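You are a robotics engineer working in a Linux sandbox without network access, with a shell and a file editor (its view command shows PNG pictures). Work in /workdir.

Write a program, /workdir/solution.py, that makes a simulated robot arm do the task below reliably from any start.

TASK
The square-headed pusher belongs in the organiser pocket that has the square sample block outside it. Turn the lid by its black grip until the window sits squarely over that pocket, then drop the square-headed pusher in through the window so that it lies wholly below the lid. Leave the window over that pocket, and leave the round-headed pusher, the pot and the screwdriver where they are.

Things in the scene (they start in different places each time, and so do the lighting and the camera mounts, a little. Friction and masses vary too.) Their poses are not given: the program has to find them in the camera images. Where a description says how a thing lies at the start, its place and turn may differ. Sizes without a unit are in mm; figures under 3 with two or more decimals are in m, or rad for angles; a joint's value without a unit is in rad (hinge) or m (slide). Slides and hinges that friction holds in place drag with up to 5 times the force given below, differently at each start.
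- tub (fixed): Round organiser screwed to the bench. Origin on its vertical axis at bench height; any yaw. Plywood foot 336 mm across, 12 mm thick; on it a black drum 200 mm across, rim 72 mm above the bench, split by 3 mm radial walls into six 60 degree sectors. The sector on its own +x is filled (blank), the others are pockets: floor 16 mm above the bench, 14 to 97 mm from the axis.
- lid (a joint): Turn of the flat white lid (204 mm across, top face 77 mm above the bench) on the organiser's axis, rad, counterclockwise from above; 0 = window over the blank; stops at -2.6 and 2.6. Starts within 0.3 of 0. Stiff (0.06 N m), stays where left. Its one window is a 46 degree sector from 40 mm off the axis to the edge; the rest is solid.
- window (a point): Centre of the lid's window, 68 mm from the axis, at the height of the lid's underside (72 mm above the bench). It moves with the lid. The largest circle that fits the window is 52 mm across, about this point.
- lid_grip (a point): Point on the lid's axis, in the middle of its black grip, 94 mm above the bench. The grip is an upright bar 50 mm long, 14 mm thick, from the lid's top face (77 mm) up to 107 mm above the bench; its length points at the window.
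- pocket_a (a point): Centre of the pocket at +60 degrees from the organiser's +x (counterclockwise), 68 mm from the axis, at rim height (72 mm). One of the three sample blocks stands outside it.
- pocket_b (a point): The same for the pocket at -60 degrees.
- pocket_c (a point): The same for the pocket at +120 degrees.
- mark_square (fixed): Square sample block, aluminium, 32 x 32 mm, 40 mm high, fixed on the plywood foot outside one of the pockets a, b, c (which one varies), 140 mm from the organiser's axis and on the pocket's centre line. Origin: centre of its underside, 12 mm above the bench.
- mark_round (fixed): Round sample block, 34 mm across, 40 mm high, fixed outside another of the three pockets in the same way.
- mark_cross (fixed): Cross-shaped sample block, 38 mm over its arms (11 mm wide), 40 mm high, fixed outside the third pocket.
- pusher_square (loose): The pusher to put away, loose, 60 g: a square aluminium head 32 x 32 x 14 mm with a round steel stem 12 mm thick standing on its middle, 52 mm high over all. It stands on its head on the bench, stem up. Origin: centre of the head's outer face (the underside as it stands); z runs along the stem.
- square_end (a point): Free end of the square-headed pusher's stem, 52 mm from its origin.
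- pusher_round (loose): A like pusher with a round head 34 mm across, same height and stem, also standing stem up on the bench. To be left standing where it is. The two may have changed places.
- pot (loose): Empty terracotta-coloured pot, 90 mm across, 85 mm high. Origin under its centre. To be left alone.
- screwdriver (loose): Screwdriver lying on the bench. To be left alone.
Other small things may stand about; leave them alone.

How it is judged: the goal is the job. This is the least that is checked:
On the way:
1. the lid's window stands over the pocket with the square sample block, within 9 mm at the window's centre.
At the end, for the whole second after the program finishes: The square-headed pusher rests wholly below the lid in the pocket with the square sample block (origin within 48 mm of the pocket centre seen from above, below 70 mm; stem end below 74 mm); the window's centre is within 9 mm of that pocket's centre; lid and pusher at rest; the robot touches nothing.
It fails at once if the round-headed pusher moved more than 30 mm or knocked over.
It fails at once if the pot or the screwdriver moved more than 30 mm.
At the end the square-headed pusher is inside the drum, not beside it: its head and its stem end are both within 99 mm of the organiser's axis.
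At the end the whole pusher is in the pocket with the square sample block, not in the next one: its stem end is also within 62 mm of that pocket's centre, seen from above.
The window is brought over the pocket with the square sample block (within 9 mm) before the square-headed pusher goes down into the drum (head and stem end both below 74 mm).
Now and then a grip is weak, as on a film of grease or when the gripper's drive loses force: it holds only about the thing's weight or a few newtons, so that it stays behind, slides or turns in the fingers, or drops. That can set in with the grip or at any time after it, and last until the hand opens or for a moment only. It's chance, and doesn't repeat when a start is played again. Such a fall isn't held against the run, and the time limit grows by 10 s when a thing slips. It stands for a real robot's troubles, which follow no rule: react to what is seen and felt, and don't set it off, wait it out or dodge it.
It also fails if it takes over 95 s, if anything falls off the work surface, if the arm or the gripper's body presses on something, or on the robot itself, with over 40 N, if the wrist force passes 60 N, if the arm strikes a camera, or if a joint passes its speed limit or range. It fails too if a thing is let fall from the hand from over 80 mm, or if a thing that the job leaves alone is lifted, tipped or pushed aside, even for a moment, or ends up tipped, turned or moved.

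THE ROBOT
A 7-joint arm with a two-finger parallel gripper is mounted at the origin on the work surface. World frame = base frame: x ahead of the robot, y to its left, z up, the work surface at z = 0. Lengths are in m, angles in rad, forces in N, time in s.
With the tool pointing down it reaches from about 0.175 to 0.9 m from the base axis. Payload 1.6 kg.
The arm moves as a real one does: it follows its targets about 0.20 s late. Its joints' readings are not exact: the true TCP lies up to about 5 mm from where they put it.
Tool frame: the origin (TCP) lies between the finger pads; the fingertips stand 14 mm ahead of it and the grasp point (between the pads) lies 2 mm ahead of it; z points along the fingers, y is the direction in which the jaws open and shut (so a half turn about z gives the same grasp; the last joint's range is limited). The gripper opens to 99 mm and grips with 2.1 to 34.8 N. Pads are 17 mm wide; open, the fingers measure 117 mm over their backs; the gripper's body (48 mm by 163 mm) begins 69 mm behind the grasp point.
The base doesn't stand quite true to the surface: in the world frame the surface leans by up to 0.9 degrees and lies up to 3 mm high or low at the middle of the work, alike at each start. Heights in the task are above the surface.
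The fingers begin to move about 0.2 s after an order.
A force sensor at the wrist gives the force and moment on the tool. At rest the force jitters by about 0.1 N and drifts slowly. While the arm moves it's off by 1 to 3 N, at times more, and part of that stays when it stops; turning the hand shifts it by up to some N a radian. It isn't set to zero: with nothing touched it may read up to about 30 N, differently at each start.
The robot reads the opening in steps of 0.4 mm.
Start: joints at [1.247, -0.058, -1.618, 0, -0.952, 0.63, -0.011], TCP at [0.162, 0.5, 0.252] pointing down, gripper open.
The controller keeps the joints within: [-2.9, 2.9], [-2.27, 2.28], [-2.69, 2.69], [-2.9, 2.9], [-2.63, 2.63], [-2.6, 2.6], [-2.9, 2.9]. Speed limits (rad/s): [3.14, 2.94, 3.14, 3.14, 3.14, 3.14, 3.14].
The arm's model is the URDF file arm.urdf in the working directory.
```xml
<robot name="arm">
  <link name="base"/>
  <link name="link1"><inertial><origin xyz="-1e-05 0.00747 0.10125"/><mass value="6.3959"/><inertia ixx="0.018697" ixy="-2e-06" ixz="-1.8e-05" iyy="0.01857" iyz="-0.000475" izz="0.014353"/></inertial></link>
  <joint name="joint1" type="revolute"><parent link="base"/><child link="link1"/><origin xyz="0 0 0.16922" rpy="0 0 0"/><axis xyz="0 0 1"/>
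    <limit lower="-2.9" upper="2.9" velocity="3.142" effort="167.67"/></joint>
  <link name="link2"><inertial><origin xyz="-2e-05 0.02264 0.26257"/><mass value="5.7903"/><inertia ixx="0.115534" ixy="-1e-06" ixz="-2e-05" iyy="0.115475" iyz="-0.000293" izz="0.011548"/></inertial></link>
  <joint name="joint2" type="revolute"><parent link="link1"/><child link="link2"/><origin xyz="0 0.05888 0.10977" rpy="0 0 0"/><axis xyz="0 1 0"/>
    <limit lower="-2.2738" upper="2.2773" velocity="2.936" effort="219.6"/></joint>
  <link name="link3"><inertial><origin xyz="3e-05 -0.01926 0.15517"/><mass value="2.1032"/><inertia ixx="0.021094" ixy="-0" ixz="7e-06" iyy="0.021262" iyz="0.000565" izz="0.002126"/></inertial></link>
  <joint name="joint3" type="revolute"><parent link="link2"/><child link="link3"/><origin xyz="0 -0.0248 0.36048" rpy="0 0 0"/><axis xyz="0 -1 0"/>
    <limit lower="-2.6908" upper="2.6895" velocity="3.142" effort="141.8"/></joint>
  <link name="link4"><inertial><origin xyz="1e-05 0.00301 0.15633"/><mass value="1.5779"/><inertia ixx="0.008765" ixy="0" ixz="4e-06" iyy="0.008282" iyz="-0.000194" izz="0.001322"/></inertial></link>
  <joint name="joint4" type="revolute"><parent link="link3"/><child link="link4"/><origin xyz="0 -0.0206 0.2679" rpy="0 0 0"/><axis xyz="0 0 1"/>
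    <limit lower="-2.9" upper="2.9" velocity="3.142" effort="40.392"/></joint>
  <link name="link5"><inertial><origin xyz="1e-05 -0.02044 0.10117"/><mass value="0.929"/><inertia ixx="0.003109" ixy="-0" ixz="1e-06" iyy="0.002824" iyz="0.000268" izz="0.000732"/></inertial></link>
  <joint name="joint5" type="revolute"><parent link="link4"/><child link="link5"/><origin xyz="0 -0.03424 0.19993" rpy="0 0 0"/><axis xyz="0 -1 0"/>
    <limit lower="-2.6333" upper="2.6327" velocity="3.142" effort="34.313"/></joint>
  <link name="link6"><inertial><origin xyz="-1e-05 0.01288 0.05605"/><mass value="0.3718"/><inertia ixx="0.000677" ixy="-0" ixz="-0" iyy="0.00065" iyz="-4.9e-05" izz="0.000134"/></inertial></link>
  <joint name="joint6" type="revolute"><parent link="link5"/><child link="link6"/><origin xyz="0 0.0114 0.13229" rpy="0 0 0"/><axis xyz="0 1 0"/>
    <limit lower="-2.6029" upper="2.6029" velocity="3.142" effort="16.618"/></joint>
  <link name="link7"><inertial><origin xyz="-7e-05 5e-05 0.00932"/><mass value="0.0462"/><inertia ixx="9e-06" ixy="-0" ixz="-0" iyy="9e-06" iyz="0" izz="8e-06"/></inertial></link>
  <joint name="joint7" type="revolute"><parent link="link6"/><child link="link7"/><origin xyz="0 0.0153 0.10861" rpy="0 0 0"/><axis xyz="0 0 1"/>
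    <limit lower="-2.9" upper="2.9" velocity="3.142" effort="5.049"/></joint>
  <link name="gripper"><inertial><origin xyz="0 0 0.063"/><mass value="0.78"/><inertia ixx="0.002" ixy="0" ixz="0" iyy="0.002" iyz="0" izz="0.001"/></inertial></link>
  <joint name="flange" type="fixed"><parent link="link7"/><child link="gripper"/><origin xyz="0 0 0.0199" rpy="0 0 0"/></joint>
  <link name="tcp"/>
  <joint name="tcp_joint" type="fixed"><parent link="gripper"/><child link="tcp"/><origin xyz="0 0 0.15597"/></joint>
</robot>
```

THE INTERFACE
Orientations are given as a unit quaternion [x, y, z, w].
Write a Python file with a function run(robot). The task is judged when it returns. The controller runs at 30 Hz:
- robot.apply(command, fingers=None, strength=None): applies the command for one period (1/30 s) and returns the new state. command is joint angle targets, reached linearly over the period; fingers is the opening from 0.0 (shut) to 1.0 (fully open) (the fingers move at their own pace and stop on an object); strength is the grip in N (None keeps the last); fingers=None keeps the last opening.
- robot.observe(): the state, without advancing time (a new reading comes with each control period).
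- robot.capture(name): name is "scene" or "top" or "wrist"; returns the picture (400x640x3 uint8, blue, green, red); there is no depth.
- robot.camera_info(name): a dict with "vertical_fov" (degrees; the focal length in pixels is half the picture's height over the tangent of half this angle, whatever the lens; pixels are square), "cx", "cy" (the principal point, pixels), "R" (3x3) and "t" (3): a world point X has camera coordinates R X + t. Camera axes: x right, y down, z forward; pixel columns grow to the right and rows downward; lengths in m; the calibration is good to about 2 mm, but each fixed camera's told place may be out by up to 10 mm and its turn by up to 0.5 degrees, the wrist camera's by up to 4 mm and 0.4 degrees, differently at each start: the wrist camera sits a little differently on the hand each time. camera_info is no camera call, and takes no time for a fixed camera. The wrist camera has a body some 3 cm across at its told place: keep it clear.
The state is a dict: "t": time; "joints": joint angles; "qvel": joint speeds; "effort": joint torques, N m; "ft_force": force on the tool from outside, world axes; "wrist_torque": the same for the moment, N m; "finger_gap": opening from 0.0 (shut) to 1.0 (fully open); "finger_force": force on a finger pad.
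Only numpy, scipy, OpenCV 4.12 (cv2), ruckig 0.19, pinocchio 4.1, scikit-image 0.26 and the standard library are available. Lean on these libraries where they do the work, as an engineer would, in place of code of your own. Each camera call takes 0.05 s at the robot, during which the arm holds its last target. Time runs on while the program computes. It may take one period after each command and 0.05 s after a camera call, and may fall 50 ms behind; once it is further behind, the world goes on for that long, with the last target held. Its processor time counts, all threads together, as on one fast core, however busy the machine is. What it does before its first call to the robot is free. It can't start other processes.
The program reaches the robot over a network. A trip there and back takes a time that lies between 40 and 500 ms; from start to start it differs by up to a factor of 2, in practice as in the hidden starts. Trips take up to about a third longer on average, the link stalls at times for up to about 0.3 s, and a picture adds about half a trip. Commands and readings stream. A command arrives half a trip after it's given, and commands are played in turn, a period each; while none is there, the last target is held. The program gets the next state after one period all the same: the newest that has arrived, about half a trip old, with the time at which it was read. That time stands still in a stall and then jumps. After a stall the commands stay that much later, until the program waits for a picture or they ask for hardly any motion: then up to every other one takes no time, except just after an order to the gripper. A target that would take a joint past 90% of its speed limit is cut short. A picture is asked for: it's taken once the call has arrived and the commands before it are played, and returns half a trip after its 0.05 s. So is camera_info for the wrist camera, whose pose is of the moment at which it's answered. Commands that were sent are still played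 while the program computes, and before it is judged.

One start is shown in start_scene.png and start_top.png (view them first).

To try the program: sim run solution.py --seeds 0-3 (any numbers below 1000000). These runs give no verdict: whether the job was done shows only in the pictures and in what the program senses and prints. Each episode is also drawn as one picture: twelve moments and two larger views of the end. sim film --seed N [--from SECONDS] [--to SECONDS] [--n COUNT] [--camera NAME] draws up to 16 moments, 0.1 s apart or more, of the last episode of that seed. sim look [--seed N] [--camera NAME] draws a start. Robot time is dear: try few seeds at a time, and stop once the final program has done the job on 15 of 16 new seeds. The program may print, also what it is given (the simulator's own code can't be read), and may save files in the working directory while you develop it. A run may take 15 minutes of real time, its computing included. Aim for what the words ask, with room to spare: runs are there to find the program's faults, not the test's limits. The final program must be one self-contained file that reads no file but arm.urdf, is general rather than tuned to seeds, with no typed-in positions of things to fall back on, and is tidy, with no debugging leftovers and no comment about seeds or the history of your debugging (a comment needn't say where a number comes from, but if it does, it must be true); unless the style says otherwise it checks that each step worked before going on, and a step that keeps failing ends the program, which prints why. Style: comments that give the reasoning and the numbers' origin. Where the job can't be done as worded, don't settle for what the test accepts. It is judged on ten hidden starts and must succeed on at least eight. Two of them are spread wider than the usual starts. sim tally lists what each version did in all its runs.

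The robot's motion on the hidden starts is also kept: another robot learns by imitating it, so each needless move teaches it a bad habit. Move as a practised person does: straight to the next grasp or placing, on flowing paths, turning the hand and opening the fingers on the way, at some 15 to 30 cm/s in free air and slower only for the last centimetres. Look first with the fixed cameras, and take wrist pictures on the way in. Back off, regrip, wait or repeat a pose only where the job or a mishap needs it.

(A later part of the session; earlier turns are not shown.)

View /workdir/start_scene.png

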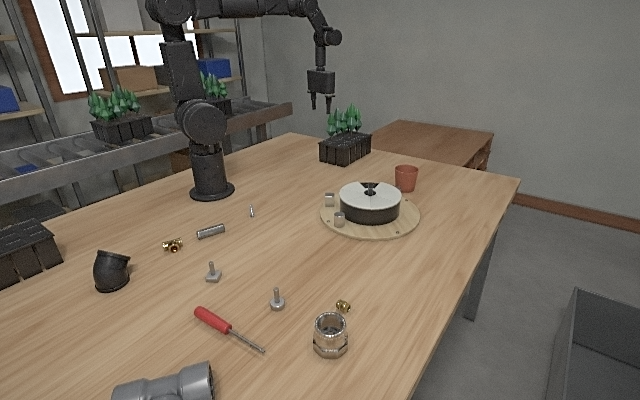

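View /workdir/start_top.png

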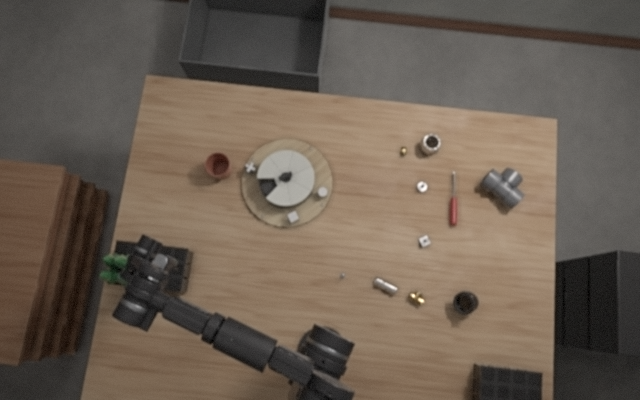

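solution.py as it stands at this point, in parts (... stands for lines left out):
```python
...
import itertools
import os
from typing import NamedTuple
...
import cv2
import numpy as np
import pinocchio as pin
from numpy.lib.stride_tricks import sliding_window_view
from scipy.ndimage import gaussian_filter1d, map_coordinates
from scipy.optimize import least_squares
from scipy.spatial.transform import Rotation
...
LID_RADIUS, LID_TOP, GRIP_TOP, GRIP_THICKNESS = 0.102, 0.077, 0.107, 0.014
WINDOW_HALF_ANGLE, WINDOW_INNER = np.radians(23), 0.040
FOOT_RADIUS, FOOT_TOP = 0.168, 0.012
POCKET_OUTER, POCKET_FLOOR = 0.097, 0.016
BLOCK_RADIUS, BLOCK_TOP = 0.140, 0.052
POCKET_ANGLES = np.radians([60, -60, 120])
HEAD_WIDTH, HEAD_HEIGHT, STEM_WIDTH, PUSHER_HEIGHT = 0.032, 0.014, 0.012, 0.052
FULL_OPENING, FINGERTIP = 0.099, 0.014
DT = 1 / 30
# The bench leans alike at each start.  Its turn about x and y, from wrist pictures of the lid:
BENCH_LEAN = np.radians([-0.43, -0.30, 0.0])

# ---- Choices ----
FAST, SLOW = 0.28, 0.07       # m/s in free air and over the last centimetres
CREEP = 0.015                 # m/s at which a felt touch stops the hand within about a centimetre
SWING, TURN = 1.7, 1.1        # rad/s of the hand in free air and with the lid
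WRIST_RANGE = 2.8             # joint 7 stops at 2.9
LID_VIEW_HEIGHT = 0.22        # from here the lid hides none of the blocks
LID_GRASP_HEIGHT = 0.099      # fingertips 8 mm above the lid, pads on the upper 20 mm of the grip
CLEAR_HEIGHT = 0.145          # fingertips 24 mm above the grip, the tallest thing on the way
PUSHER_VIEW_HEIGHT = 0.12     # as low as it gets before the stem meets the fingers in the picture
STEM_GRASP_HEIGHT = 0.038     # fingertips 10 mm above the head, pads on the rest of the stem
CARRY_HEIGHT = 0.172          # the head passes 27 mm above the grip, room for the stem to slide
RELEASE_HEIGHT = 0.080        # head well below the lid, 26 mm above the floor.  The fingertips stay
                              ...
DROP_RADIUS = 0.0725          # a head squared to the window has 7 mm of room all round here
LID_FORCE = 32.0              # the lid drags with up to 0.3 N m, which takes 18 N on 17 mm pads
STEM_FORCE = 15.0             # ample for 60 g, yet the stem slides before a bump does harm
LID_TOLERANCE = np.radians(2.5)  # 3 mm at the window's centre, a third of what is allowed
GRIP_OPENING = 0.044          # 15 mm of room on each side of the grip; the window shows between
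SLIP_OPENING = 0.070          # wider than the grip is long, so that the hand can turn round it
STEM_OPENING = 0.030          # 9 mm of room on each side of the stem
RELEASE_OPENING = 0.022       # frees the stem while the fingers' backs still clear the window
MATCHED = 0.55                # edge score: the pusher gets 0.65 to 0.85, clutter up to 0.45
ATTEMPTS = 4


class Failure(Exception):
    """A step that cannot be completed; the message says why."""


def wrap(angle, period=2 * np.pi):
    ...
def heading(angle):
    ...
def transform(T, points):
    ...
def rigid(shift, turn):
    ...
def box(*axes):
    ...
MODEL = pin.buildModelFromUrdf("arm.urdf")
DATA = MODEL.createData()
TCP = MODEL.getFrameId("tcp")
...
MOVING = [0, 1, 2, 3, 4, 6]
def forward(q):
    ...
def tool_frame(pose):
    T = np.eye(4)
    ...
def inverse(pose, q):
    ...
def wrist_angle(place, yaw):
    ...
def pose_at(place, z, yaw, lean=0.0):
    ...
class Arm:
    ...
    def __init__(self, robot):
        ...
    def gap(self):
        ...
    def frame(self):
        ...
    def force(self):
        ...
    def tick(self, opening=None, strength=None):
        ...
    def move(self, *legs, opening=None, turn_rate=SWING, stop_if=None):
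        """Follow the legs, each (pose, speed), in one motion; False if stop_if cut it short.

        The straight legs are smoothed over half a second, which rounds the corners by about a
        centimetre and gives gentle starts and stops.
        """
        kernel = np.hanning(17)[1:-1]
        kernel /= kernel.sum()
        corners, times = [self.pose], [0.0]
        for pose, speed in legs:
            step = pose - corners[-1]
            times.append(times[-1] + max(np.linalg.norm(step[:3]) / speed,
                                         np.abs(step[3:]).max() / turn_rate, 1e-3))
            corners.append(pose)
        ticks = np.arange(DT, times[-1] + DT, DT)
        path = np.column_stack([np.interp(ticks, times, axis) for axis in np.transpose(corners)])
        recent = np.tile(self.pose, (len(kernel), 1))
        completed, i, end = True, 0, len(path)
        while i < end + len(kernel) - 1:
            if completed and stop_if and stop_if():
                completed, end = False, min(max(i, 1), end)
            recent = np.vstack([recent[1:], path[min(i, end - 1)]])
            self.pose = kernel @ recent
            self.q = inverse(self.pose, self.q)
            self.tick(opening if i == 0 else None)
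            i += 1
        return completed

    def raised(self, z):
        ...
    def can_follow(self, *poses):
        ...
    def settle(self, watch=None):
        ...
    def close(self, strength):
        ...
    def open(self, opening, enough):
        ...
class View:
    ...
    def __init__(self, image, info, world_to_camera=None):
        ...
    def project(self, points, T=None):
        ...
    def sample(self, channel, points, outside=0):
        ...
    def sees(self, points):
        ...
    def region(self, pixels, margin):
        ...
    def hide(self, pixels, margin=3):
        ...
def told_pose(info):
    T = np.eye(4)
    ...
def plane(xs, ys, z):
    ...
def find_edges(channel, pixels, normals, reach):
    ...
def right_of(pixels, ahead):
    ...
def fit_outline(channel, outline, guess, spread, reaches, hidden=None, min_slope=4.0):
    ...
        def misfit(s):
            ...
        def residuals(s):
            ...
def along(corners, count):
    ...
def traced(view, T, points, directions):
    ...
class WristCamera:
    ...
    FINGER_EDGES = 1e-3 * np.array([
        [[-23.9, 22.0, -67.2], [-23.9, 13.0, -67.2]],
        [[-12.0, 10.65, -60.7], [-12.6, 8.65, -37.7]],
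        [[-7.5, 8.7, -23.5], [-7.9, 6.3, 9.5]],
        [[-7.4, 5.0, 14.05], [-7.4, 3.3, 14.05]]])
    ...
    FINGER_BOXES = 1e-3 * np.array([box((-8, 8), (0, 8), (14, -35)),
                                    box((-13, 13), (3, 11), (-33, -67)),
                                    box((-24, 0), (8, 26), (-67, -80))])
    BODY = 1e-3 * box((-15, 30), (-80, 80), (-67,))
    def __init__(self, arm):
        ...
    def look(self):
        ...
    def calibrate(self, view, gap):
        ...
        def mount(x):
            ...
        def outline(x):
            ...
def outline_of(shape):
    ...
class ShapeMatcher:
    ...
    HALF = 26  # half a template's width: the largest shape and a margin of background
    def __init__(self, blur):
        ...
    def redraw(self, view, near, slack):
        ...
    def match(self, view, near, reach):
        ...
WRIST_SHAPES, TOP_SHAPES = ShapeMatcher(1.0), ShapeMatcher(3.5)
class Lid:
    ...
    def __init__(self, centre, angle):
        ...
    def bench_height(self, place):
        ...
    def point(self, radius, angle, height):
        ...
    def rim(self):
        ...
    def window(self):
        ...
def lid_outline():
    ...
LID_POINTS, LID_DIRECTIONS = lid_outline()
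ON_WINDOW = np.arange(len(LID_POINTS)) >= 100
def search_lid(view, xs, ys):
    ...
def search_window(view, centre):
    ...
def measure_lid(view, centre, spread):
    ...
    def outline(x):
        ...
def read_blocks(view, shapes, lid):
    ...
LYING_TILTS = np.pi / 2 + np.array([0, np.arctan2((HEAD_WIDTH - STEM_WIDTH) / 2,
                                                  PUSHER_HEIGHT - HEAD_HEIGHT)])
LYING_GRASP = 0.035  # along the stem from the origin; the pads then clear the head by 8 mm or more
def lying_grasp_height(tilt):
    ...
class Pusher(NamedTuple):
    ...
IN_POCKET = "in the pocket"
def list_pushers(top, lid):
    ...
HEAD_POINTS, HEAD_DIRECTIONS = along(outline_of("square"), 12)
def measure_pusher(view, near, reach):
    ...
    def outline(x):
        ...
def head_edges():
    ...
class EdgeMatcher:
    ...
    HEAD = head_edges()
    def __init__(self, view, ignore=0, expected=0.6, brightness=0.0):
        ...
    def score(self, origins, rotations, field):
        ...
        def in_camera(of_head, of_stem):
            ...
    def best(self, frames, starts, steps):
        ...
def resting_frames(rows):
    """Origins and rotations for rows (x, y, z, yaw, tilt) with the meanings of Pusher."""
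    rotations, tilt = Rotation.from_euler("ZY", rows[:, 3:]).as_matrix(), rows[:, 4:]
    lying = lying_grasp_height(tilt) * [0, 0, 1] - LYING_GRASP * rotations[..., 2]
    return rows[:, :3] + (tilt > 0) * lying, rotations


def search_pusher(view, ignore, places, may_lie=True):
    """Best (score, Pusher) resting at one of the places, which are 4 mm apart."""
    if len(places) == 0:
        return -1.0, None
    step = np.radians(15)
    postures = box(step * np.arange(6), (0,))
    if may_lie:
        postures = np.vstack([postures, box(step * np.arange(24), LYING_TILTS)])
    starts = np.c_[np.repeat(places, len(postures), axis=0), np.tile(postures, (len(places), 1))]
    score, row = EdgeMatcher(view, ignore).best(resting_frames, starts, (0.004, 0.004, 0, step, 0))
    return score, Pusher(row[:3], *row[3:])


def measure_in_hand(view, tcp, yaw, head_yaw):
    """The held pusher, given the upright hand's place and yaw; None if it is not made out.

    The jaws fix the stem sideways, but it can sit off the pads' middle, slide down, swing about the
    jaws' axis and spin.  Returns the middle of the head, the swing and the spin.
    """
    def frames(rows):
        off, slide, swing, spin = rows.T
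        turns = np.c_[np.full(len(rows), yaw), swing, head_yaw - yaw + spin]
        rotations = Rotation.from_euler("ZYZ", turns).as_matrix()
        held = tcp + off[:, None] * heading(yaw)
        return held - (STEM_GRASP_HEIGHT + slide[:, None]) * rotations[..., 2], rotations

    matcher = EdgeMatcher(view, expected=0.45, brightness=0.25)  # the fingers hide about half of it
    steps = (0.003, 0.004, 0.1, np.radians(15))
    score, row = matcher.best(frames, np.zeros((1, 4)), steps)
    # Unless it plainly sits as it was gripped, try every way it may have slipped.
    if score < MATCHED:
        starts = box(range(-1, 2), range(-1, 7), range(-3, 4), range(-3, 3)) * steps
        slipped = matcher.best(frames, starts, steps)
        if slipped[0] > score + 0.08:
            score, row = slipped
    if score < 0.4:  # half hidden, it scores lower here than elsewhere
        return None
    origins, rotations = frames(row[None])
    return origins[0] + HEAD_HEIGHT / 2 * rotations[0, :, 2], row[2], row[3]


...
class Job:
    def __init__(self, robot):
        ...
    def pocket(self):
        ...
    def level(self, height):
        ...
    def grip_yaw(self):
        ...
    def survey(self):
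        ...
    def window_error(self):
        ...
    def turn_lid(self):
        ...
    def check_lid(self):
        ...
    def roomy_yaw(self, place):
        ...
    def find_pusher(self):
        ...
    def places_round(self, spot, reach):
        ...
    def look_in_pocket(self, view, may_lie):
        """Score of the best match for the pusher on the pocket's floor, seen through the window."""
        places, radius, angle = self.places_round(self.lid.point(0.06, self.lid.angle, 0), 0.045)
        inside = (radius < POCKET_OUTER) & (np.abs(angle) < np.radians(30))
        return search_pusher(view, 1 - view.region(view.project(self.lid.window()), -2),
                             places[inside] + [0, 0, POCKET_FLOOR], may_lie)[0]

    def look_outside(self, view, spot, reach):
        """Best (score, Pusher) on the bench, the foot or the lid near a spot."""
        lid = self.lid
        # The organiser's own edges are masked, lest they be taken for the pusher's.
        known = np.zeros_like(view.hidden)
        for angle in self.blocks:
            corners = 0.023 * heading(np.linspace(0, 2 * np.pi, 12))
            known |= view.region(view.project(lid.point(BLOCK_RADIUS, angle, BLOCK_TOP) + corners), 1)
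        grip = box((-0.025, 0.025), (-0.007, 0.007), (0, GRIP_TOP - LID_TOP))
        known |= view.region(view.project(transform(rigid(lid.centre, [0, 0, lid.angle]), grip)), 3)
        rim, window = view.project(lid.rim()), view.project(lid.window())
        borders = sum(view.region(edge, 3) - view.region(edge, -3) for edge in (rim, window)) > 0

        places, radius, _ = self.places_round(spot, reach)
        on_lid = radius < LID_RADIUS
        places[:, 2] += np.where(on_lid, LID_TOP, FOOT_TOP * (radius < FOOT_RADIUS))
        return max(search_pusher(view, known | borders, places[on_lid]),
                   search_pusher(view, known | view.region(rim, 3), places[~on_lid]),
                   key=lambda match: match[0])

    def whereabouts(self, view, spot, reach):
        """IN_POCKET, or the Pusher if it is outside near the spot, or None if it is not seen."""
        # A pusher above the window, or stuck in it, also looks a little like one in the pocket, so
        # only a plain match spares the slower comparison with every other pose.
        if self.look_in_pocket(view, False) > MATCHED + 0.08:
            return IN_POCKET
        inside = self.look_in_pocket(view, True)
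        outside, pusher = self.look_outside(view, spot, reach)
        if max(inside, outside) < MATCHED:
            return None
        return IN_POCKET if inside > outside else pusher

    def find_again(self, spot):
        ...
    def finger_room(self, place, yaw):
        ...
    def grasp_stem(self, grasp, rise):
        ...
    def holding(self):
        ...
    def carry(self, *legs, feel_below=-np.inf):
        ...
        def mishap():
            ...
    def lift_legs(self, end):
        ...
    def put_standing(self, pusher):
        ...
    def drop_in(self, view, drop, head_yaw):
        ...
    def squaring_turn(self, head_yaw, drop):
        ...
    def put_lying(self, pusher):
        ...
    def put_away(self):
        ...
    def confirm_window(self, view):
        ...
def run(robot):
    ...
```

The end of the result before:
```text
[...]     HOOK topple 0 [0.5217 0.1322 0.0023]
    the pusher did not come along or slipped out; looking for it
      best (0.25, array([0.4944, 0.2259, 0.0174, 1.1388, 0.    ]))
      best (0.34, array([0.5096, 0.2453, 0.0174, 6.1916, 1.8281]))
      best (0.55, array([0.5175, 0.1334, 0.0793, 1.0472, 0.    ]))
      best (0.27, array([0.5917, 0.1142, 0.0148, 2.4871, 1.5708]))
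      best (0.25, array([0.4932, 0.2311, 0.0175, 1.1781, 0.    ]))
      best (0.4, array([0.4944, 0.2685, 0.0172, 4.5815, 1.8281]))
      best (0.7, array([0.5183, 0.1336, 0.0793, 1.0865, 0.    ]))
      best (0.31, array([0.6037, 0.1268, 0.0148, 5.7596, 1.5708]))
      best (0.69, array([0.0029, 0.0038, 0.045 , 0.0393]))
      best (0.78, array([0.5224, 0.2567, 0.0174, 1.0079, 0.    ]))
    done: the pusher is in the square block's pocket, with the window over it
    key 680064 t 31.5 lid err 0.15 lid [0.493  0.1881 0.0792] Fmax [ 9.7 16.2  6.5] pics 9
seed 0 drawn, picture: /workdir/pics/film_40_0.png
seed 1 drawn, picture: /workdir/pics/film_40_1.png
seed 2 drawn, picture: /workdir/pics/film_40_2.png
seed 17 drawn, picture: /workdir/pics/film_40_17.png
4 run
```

```bash
cd /workdir; python3 - <<'E'
import pickle,cv2,numpy as np
ims=[]
for k,I in (('523924',(5,6,7)),('825827',(5,6,7)),('776523',(5,6,8)),('680064',(5,6,8))):
    D=pickle.load(open(f'data/r_{k}.pkl','rb')); ims+=[D['shots'][i][1] for i in I]
cv2.imwrite('/tmp/a.png',np.vstack([np.hstack(ims[i:i+3]) for i in range(0,len(ims),3)]))
D=pickle.load(open(f'data/r_776523.pkl','rb'))
v=np.array([abs(l[3]['qvel']) for l in D['log']]); i=v.max(1).argmax(); print(D['log'][i][3]['t'],v[i],D['log'][i][0])
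E
```

View /tmp/a.png

```text
17.65 [7.57286887e-01 1.01832595e+00 3.53277941e-01 1.82966545e+00
 4.47123461e-01 2.11710385e-03 2.77558034e+00] [ 0.7627081   0.18570216 -1.90526752 -0.96924864 -0.62373702  0.62981614
  1.99028047]
```

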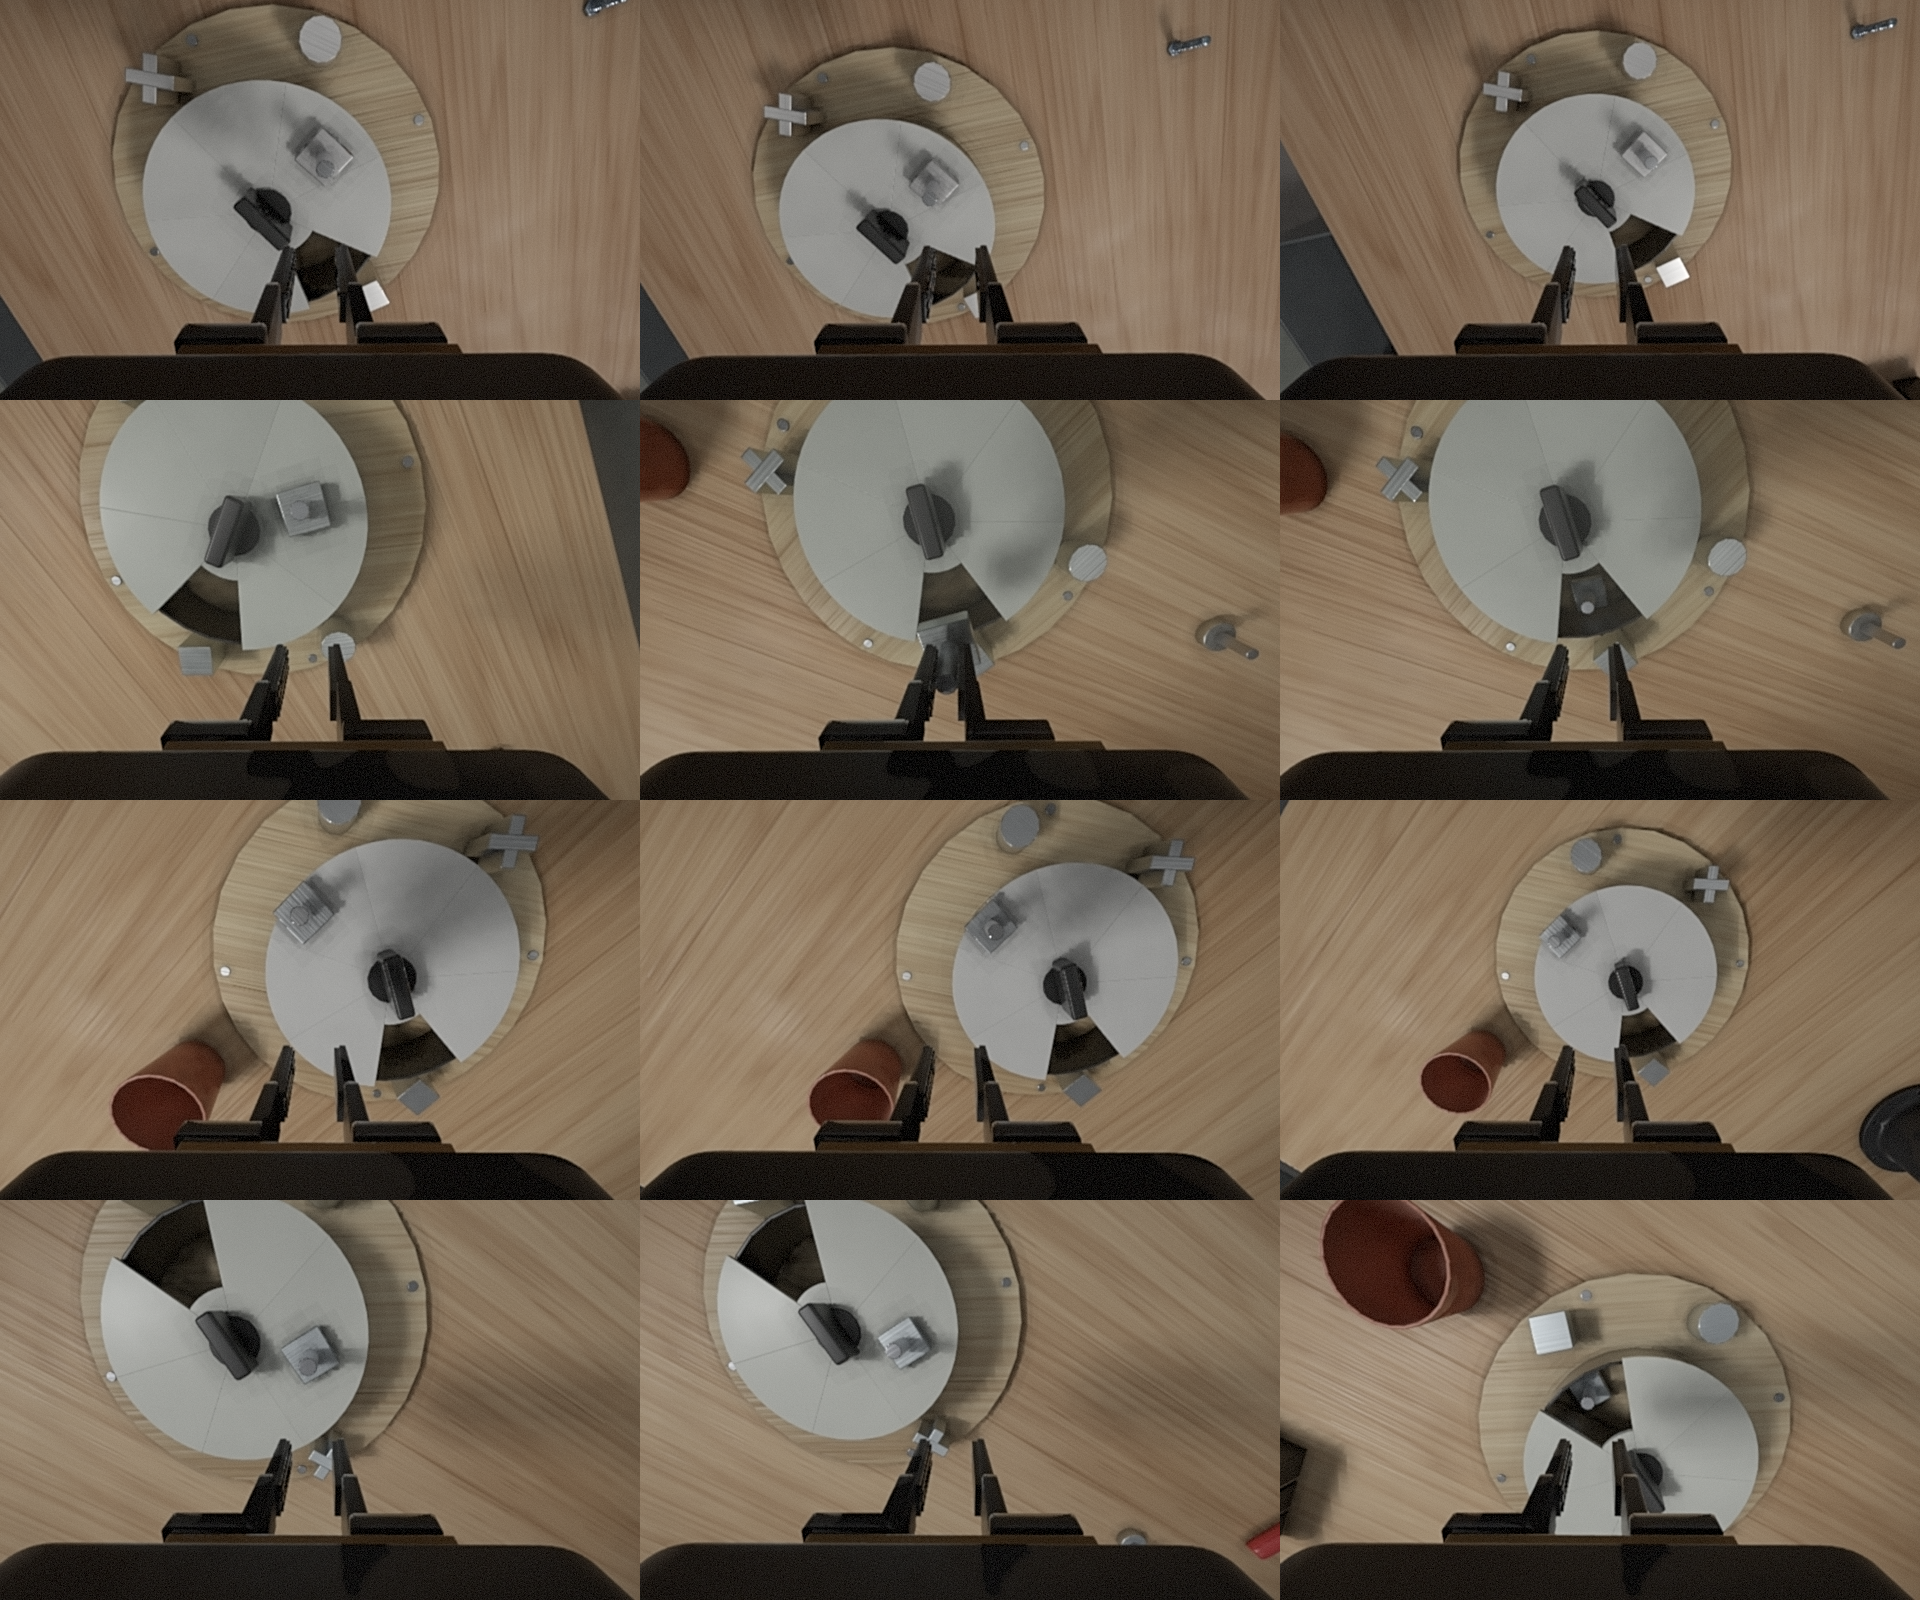

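```bash
cd /workdir; python3 - <<'E'
s=open('solution.py').read()
def rep(a,b,n=1):
    global s
    assert s.count(a)>=1,a
    s=s.replace(a,b)
def between(a,b,new):
    global s
    i=s.index(a); j=s.index(b,i); s=s[:i]+new+s[j:]
between("def search_pusher","def measure_in_hand",'''def search_pusher(matcher, places, may_lie=True):
    """Best (score, Pusher) resting at one of the places, which are 4 mm apart."""
    if len(places) == 0:
        return -1.0, None
    step = np.radians(15)
    # The long straight edges of a lying pusher match grain and walls by chance more easily, hence
    # its handicap.
    kinds = [(box(step * np.arange(6), (0,)), 0.0), (box(step * np.arange(24), LYING_TILTS), 0.07)]
    matches = []
    for postures, handicap in kinds if may_lie else kinds[:1]:
        starts = np.c_[np.repeat(places, len(postures), axis=0), np.tile(postures, (len(places), 1))]
        score, row = matcher.best(resting_frames, starts, (0.004, 0.004, 0, step, 0))
        matches.append((score - handicap, Pusher(row[:3], *row[3:])))
        if score > CERTAIN:
            break
    return max(matches, key=lambda match: match[0])


''')
rep('''        return search_pusher(view, 1 - view.region(view.project(self.lid.window()), -2),
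                             places[inside] + [0, 0, POCKET_FLOOR], may_lie)[0]''','''        matcher = EdgeMatcher(view, 1 - view.region(view.project(self.lid.window()), -2), brightness=0.25)
        return search_pusher(matcher, places[inside] + [0, 0, POCKET_FLOOR], may_lie)[0]''')
rep('''        return max(search_pusher(view, known | borders, places[on_lid]),
                   search_pusher(view, known | view.region(rim, 3), places[~on_lid]),
''','''        # On the lid the pusher is grey on white, but there is no grain to mislead.
        return max(search_pusher(EdgeMatcher(view, known | borders, brightness=1.0), places[on_lid]),
                   search_pusher(EdgeMatcher(view, known | view.region(rim, 3)), places[~on_lid]),
''')
between("MATCHED = ","ATTEMPTS =","MATCHED, CERTAIN = 0.47, 0.6  # edge scores: the pusher gets 0.55 to 0.9, clutter up to about 0.4\n")
rep("> MATCHED + 0.08","> CERTAIN")
rep("    if score < MATCHED:\n        starts","    if score < CERTAIN:\n        starts")
rep("np.abs(step[3:]).max() / turn_rate","np.abs(step[3:] * [1, 2]).max() / turn_rate")
rep('''            step = pose - corners[-1]
''','''            step = pose - corners[-1]
            # A lean swings the whole arm, so it is made at half the rate of a turn.
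''')
open('solution.py','w').write(s)
E
cat > dev/wh.py <<'E'
exec(open('dev/ly.py').read().split('rows=[]')[0])
ob=EdgeMatcher.best
def b(*a): o=ob(*a); print(f'{o[0]:.2f}',end=' '); return o
EdgeMatcher.best=b
for p in sorted(glob.glob('data/r_*')):
    D=pickle.load(open(p,'rb')); j=Job.__new__(Job); j.lid=Lid(*D['lid']); j.bystanders=[]; j.blocks=D['pocket']+np.radians([0,60,-60,120,-120,180])
    for i in range(4,len(D['shots'])):
        v,a=view(D,i)
        if a.gap<.015 or (i==4 and a.frame[2,3]<.14): continue
        print(p[7:-4],i,end=': '); t=time.process_time(); S.CERTAIN=2
        w=j.whereabouts(v,a.frame[:3,3]-.045*a.frame[:3,0],.1); print(w if w is None or w is IN_POCKET else (w.place,round(w.yaw,2),w.tilt),round(time.process_time()-t,1))
E
python3 dev/wh.py | sed 's/np.float64//g'
```

```text
225796 5: 0.77 0.77 0.51 0.56 0.46 0.37 0.32 in the pocket 1.4
227713 5: 0.75 0.75 0.40 0.35 0.41 0.33 0.31 in the pocket 1.3
240598 4: 0.00 0.00 0.00 0.78 0.37 (array([ 0.493, -0.077,  0.005]), (0.09), (0.0)) 1.3
240598 6: 0.79 0.79 0.58 0.51 0.46 0.23 0.21 in the pocket 1.3
271170 4: 0.26 0.26 0.31 0.61 0.46 0.64 0.43 (array([ 0.49 , -0.058,  0.016]), (-0.13), (0.0)) 1.5
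271170 5: 0.14 0.14 0.17 0.58 0.52 0.71 0.51 (array([ 0.489, -0.061,  0.016]), (1.44), (0.0)) 1.5
271170 7: 0.67 0.67 0.44 0.45 0.48 0.28 0.29 in the pocket 1.7
301316 5: 0.80 0.80 0.53 0.49 0.47 0.18 0.28 in the pocket 1.5
301317 4: 0.26 0.26 0.35 0.36 0.39 0.33 0.71 (array([ 0.521, -0.123,  0.004]), (5.76), (1.5707963267948966)) 1.5
301317 5: 0.16 0.16 0.20 0.33 0.36 0.36 0.75 (array([ 0.521, -0.122,  0.004]), (5.76), (1.5707963267948966)) 1.2
301317 6: 0.69 0.69 0.49 0.52 0.47 0.07 0.36 in the pocket 1.1
371075 5: 0.63 0.63 0.43 0.45 0.47 0.21 0.27 in the pocket 1.2
440530 5: 0.78 0.78 0.46 0.48 0.48 0.16 0.24 in the pocket 1.1
523924 5: 0.20 0.20 0.28 0.62 0.47 0.29 0.39 (array([0.535, 0.027, 0.082]), (0.58), (0.0)) 1.3
523924 6: 0.13 0.13 0.24 0.61 0.51 0.29 0.32 (array([0.534, 0.026, 0.082]), (0.62), (0.0)) 1.2
523924 7: 0.26 0.26 0.35 0.68 0.57 0.28 0.30 (array([0.535, 0.027, 0.082]), (0.65), (0.0)) 1.2
523924 9: 0.72 0.72 0.52 0.40 0.50 0.22 0.38 in the pocket 1.2
557667 6: 0.74 0.74 0.37 0.52 0.45 0.27 0.29 in the pocket 1.3
611478 5: 0.83 0.83 0.48 0.43 0.45 0.31 0.40 in the pocket 1.2
642151 5: 0.90 0.90 0.51 0.52 0.51 0.24 0.40 in the pocket 1.2
680064 5: 0.29 0.29 0.40 0.72 0.51 0.31 0.31 (array([0.518, 0.134, 0.08 ]), (1.05), (0.0)) 1.2
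680064 6: 0.26 0.26 0.42 0.78 0.47 0.38 0.37 (array([0.518, 0.134, 0.08 ]), (1.06), (0.0)) 1.4
680064 8: 0.78 0.78 0.41 0.56 0.45 0.29 0.32 in the pocket 1.6
708294 5: 0.72 0.72 0.38 0.43 0.42 0.30 0.25 in the pocket 1.8
767002 5: 0.89 0.89 0.56 0.54 0.51 0.26 0.35 in the pocket 1.5
776523 5: 0.25 0.25 0.34 0.74 0.45 0.27 0.33 (array([0.617, 0.163, 0.08 ]), (0.0), (0.0)) 1.6
776523 6: 0.28 0.28 0.41 0.63 0.40 0.42 0.39 (array([0.617, 0.161, 0.08 ]), (0.13), (0.0)) 1.3
776523 7: 0.29 0.29 0.33 0.72 0.47 0.38 0.32 (array([0.615, 0.162, 0.08 ]), (-0.08), (0.0)) 1.2
776523 8: 0.26 0.26 0.31 0.61 0.55 0.28 0.28 (array([0.62 , 0.162, 0.08 ]), (-0.04), (0.0)) 1.3
825827 5: 0.20 0.20 0.26 0.70 0.45 0.21 0.32 (array([0.692, 0.158, 0.081]), (-0.25), (0.0)) 1.3
825827 7: 0.59 0.59 0.42 0.51 0.42 0.15 0.35 in the pocket 1.3
826896 5: 0.75 0.75 0.42 0.50 0.45 0.24 0.23 in the pocket 1.6
```

```bash
cd /workdir; python3 - <<'E'
s=open('solution.py').read()
def rep(a,b,n=1):
    global s
    assert s.count(a)>=1,a
    s=s.replace(a,b)
rep('''        borders = sum(view.region(edge, 3) - view.region(edge, -3) for edge in (rim, window)) > 0
''','''        off_lid = (1 - view.region(rim, -2)) | view.region(window, 3)
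''')
rep("known | borders","known | off_lid")
rep('''        rim, window = view.project''','''        known |= view.region(view.project(lid.centre + HUB_RADIUS * ring), 2)
        rim, window = view.project''')
rep('''        known = np.zeros_like(view.hidden)
        for angle in self.blocks:
            corners = 0.023 * heading(np.linspace(0, 2 * np.pi, 12))
            known |= view.region(view.project(lid.point(BLOCK_RADIUS, angle, BLOCK_TOP) + corners), 1)
''','''        known, ring = np.zeros_like(view.hidden), heading(np.linspace(0, 2 * np.pi, 16))
        for angle in self.blocks:
            known |= view.region(view.project(lid.point(BLOCK_RADIUS, angle, BLOCK_TOP) + 0.023 * ring), 1)
''')
rep("# The bench leans","HUB_RADIUS = 0.020  # of the black disc under the grip, from wrist pictures\n# The bench leans")
open('solution.py','w').write(s)
E
python3 dev/wh.py | sed 's/np.float64//g' | cut -c1-100
```

```text
225796 5: 0.77 0.77 0.51 0.24 0.23 0.37 0.32 in the pocket 1.5
227713 5: 0.75 0.75 0.40 0.25 0.26 0.32 0.31 in the pocket 1.5
240598 4: 0.00 0.00 0.00 0.78 0.37 (array([ 0.493, -0.077,  0.005]), (0.09), (0.0)) 1.6
240598 6: 0.79 0.79 0.58 0.46 0.49 0.23 0.21 in the pocket 1.5
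271170 4: 0.26 0.26 0.31 0.61 0.42 0.64 0.43 (array([ 0.49 , -0.058,  0.016]), (-0.13), (0.0)) 1.5
271170 5: 0.14 0.14 0.17 0.62 0.49 0.71 0.51 (array([ 0.489, -0.061,  0.016]), (1.44), (0.0)) 1.5
271170 7: 0.67 0.67 0.44 0.43 0.40 0.28 0.30 in the pocket 1.5
301316 5: 0.80 0.80 0.53 0.47 0.40 0.18 0.28 in the pocket 1.5
301317 4: 0.26 0.26 0.35 0.37 0.29 0.33 0.71 (array([ 0.521, -0.123,  0.004]), (5.76), (1.5707963267
301317 5: 0.16 0.16 0.20 0.26 0.24 0.36 0.75 (array([ 0.521, -0.122,  0.004]), (5.76), (1.5707963267
301317 6: 0.69 0.69 0.49 0.46 0.39 0.07 0.36 in the pocket 1.4
371075 5: 0.63 0.63 0.43 0.31 0.29 0.21 0.28 in the pocket 1.4
440530 5: 0.78 0.78 0.46 0.47 0.42 0.16 0.24 in the pocket 1.3
523924 5: 0.20 0.20 0.28 0.62 0.50 0.29 0.40 (array([0.535, 0.027, 0.082]), (0.58), (0.0)) 1.3
523924 6: 0.13 0.13 0.24 0.61 0.46 0.29 0.32 (array([0.534, 0.026, 0.082]), (0.62), (0.0)) 1.2
523924 7: 0.26 0.26 0.35 0.68 0.57 0.28 0.30 (array([0.535, 0.027, 0.082]), (0.65), (0.0)) 1.4
523924 9: 0.72 0.72 0.52 0.28 0.33 0.23 0.38 in the pocket 1.3
557667 6: 0.74 0.74 0.37 0.40 0.35 0.27 0.29 in the pocket 1.2
611478 5: 0.83 0.83 0.48 0.21 0.22 0.31 0.40 in the pocket 1.3
642151 5: 0.90 0.90 0.51 0.52 0.36 0.25 0.40 in the pocket 1.4
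680064 5: 0.29 0.29 0.40 0.72 0.53 0.31 0.31 (array([0.518, 0.134, 0.08 ]), (1.05), (0.0)) 1.5
680064 6: 0.26 0.26 0.42 0.78 0.52 0.37 0.37 (array([0.518, 0.134, 0.08 ]), (1.06), (0.0)) 1.4
680064 8: 0.78 0.78 0.41 0.32 0.38 0.30 0.31 in the pocket 1.5
708294 5: 0.72 0.72 0.38 0.18 0.31 0.30 0.25 in the pocket 1.4
767002 5: 0.89 0.89 0.56 0.37 0.38 0.26 0.35 in the pocket 1.4
776523 5: 0.25 0.25 0.34 0.74 0.53 0.27 0.33 (array([0.617, 0.163, 0.08 ]), (0.0), (0.0)) 1.5
776523 6: 0.28 0.28 0.41 0.63 0.53 0.42 0.39 (array([0.617, 0.161, 0.08 ]), (0.13), (0.0)) 1.4
776523 7: 0.29 0.29 0.33 0.71 0.57 0.40 0.30 (array([0.615, 0.162, 0.08 ]), (-0.08), (0.0)) 1.4
776523 8: 0.26 0.26 0.31 0.58 0.55 0.28 0.28 (array([0.619, 0.158, 0.08 ]), (-0.09), (0.0)) 1.4
825827 5: 0.20 0.20 0.26 0.70 0.51 0.21 0.32 (array([0.692, 0.158, 0.081]), (-0.25), (0.0)) 1.1
825827 7: 0.59 0.59 0.42 0.50 0.42 0.15 0.35 in the pocket 1.1
826896 5: 0.75 0.75 0.42 0.50 0.35 0.24 0.23 in the pocket 1.0
```

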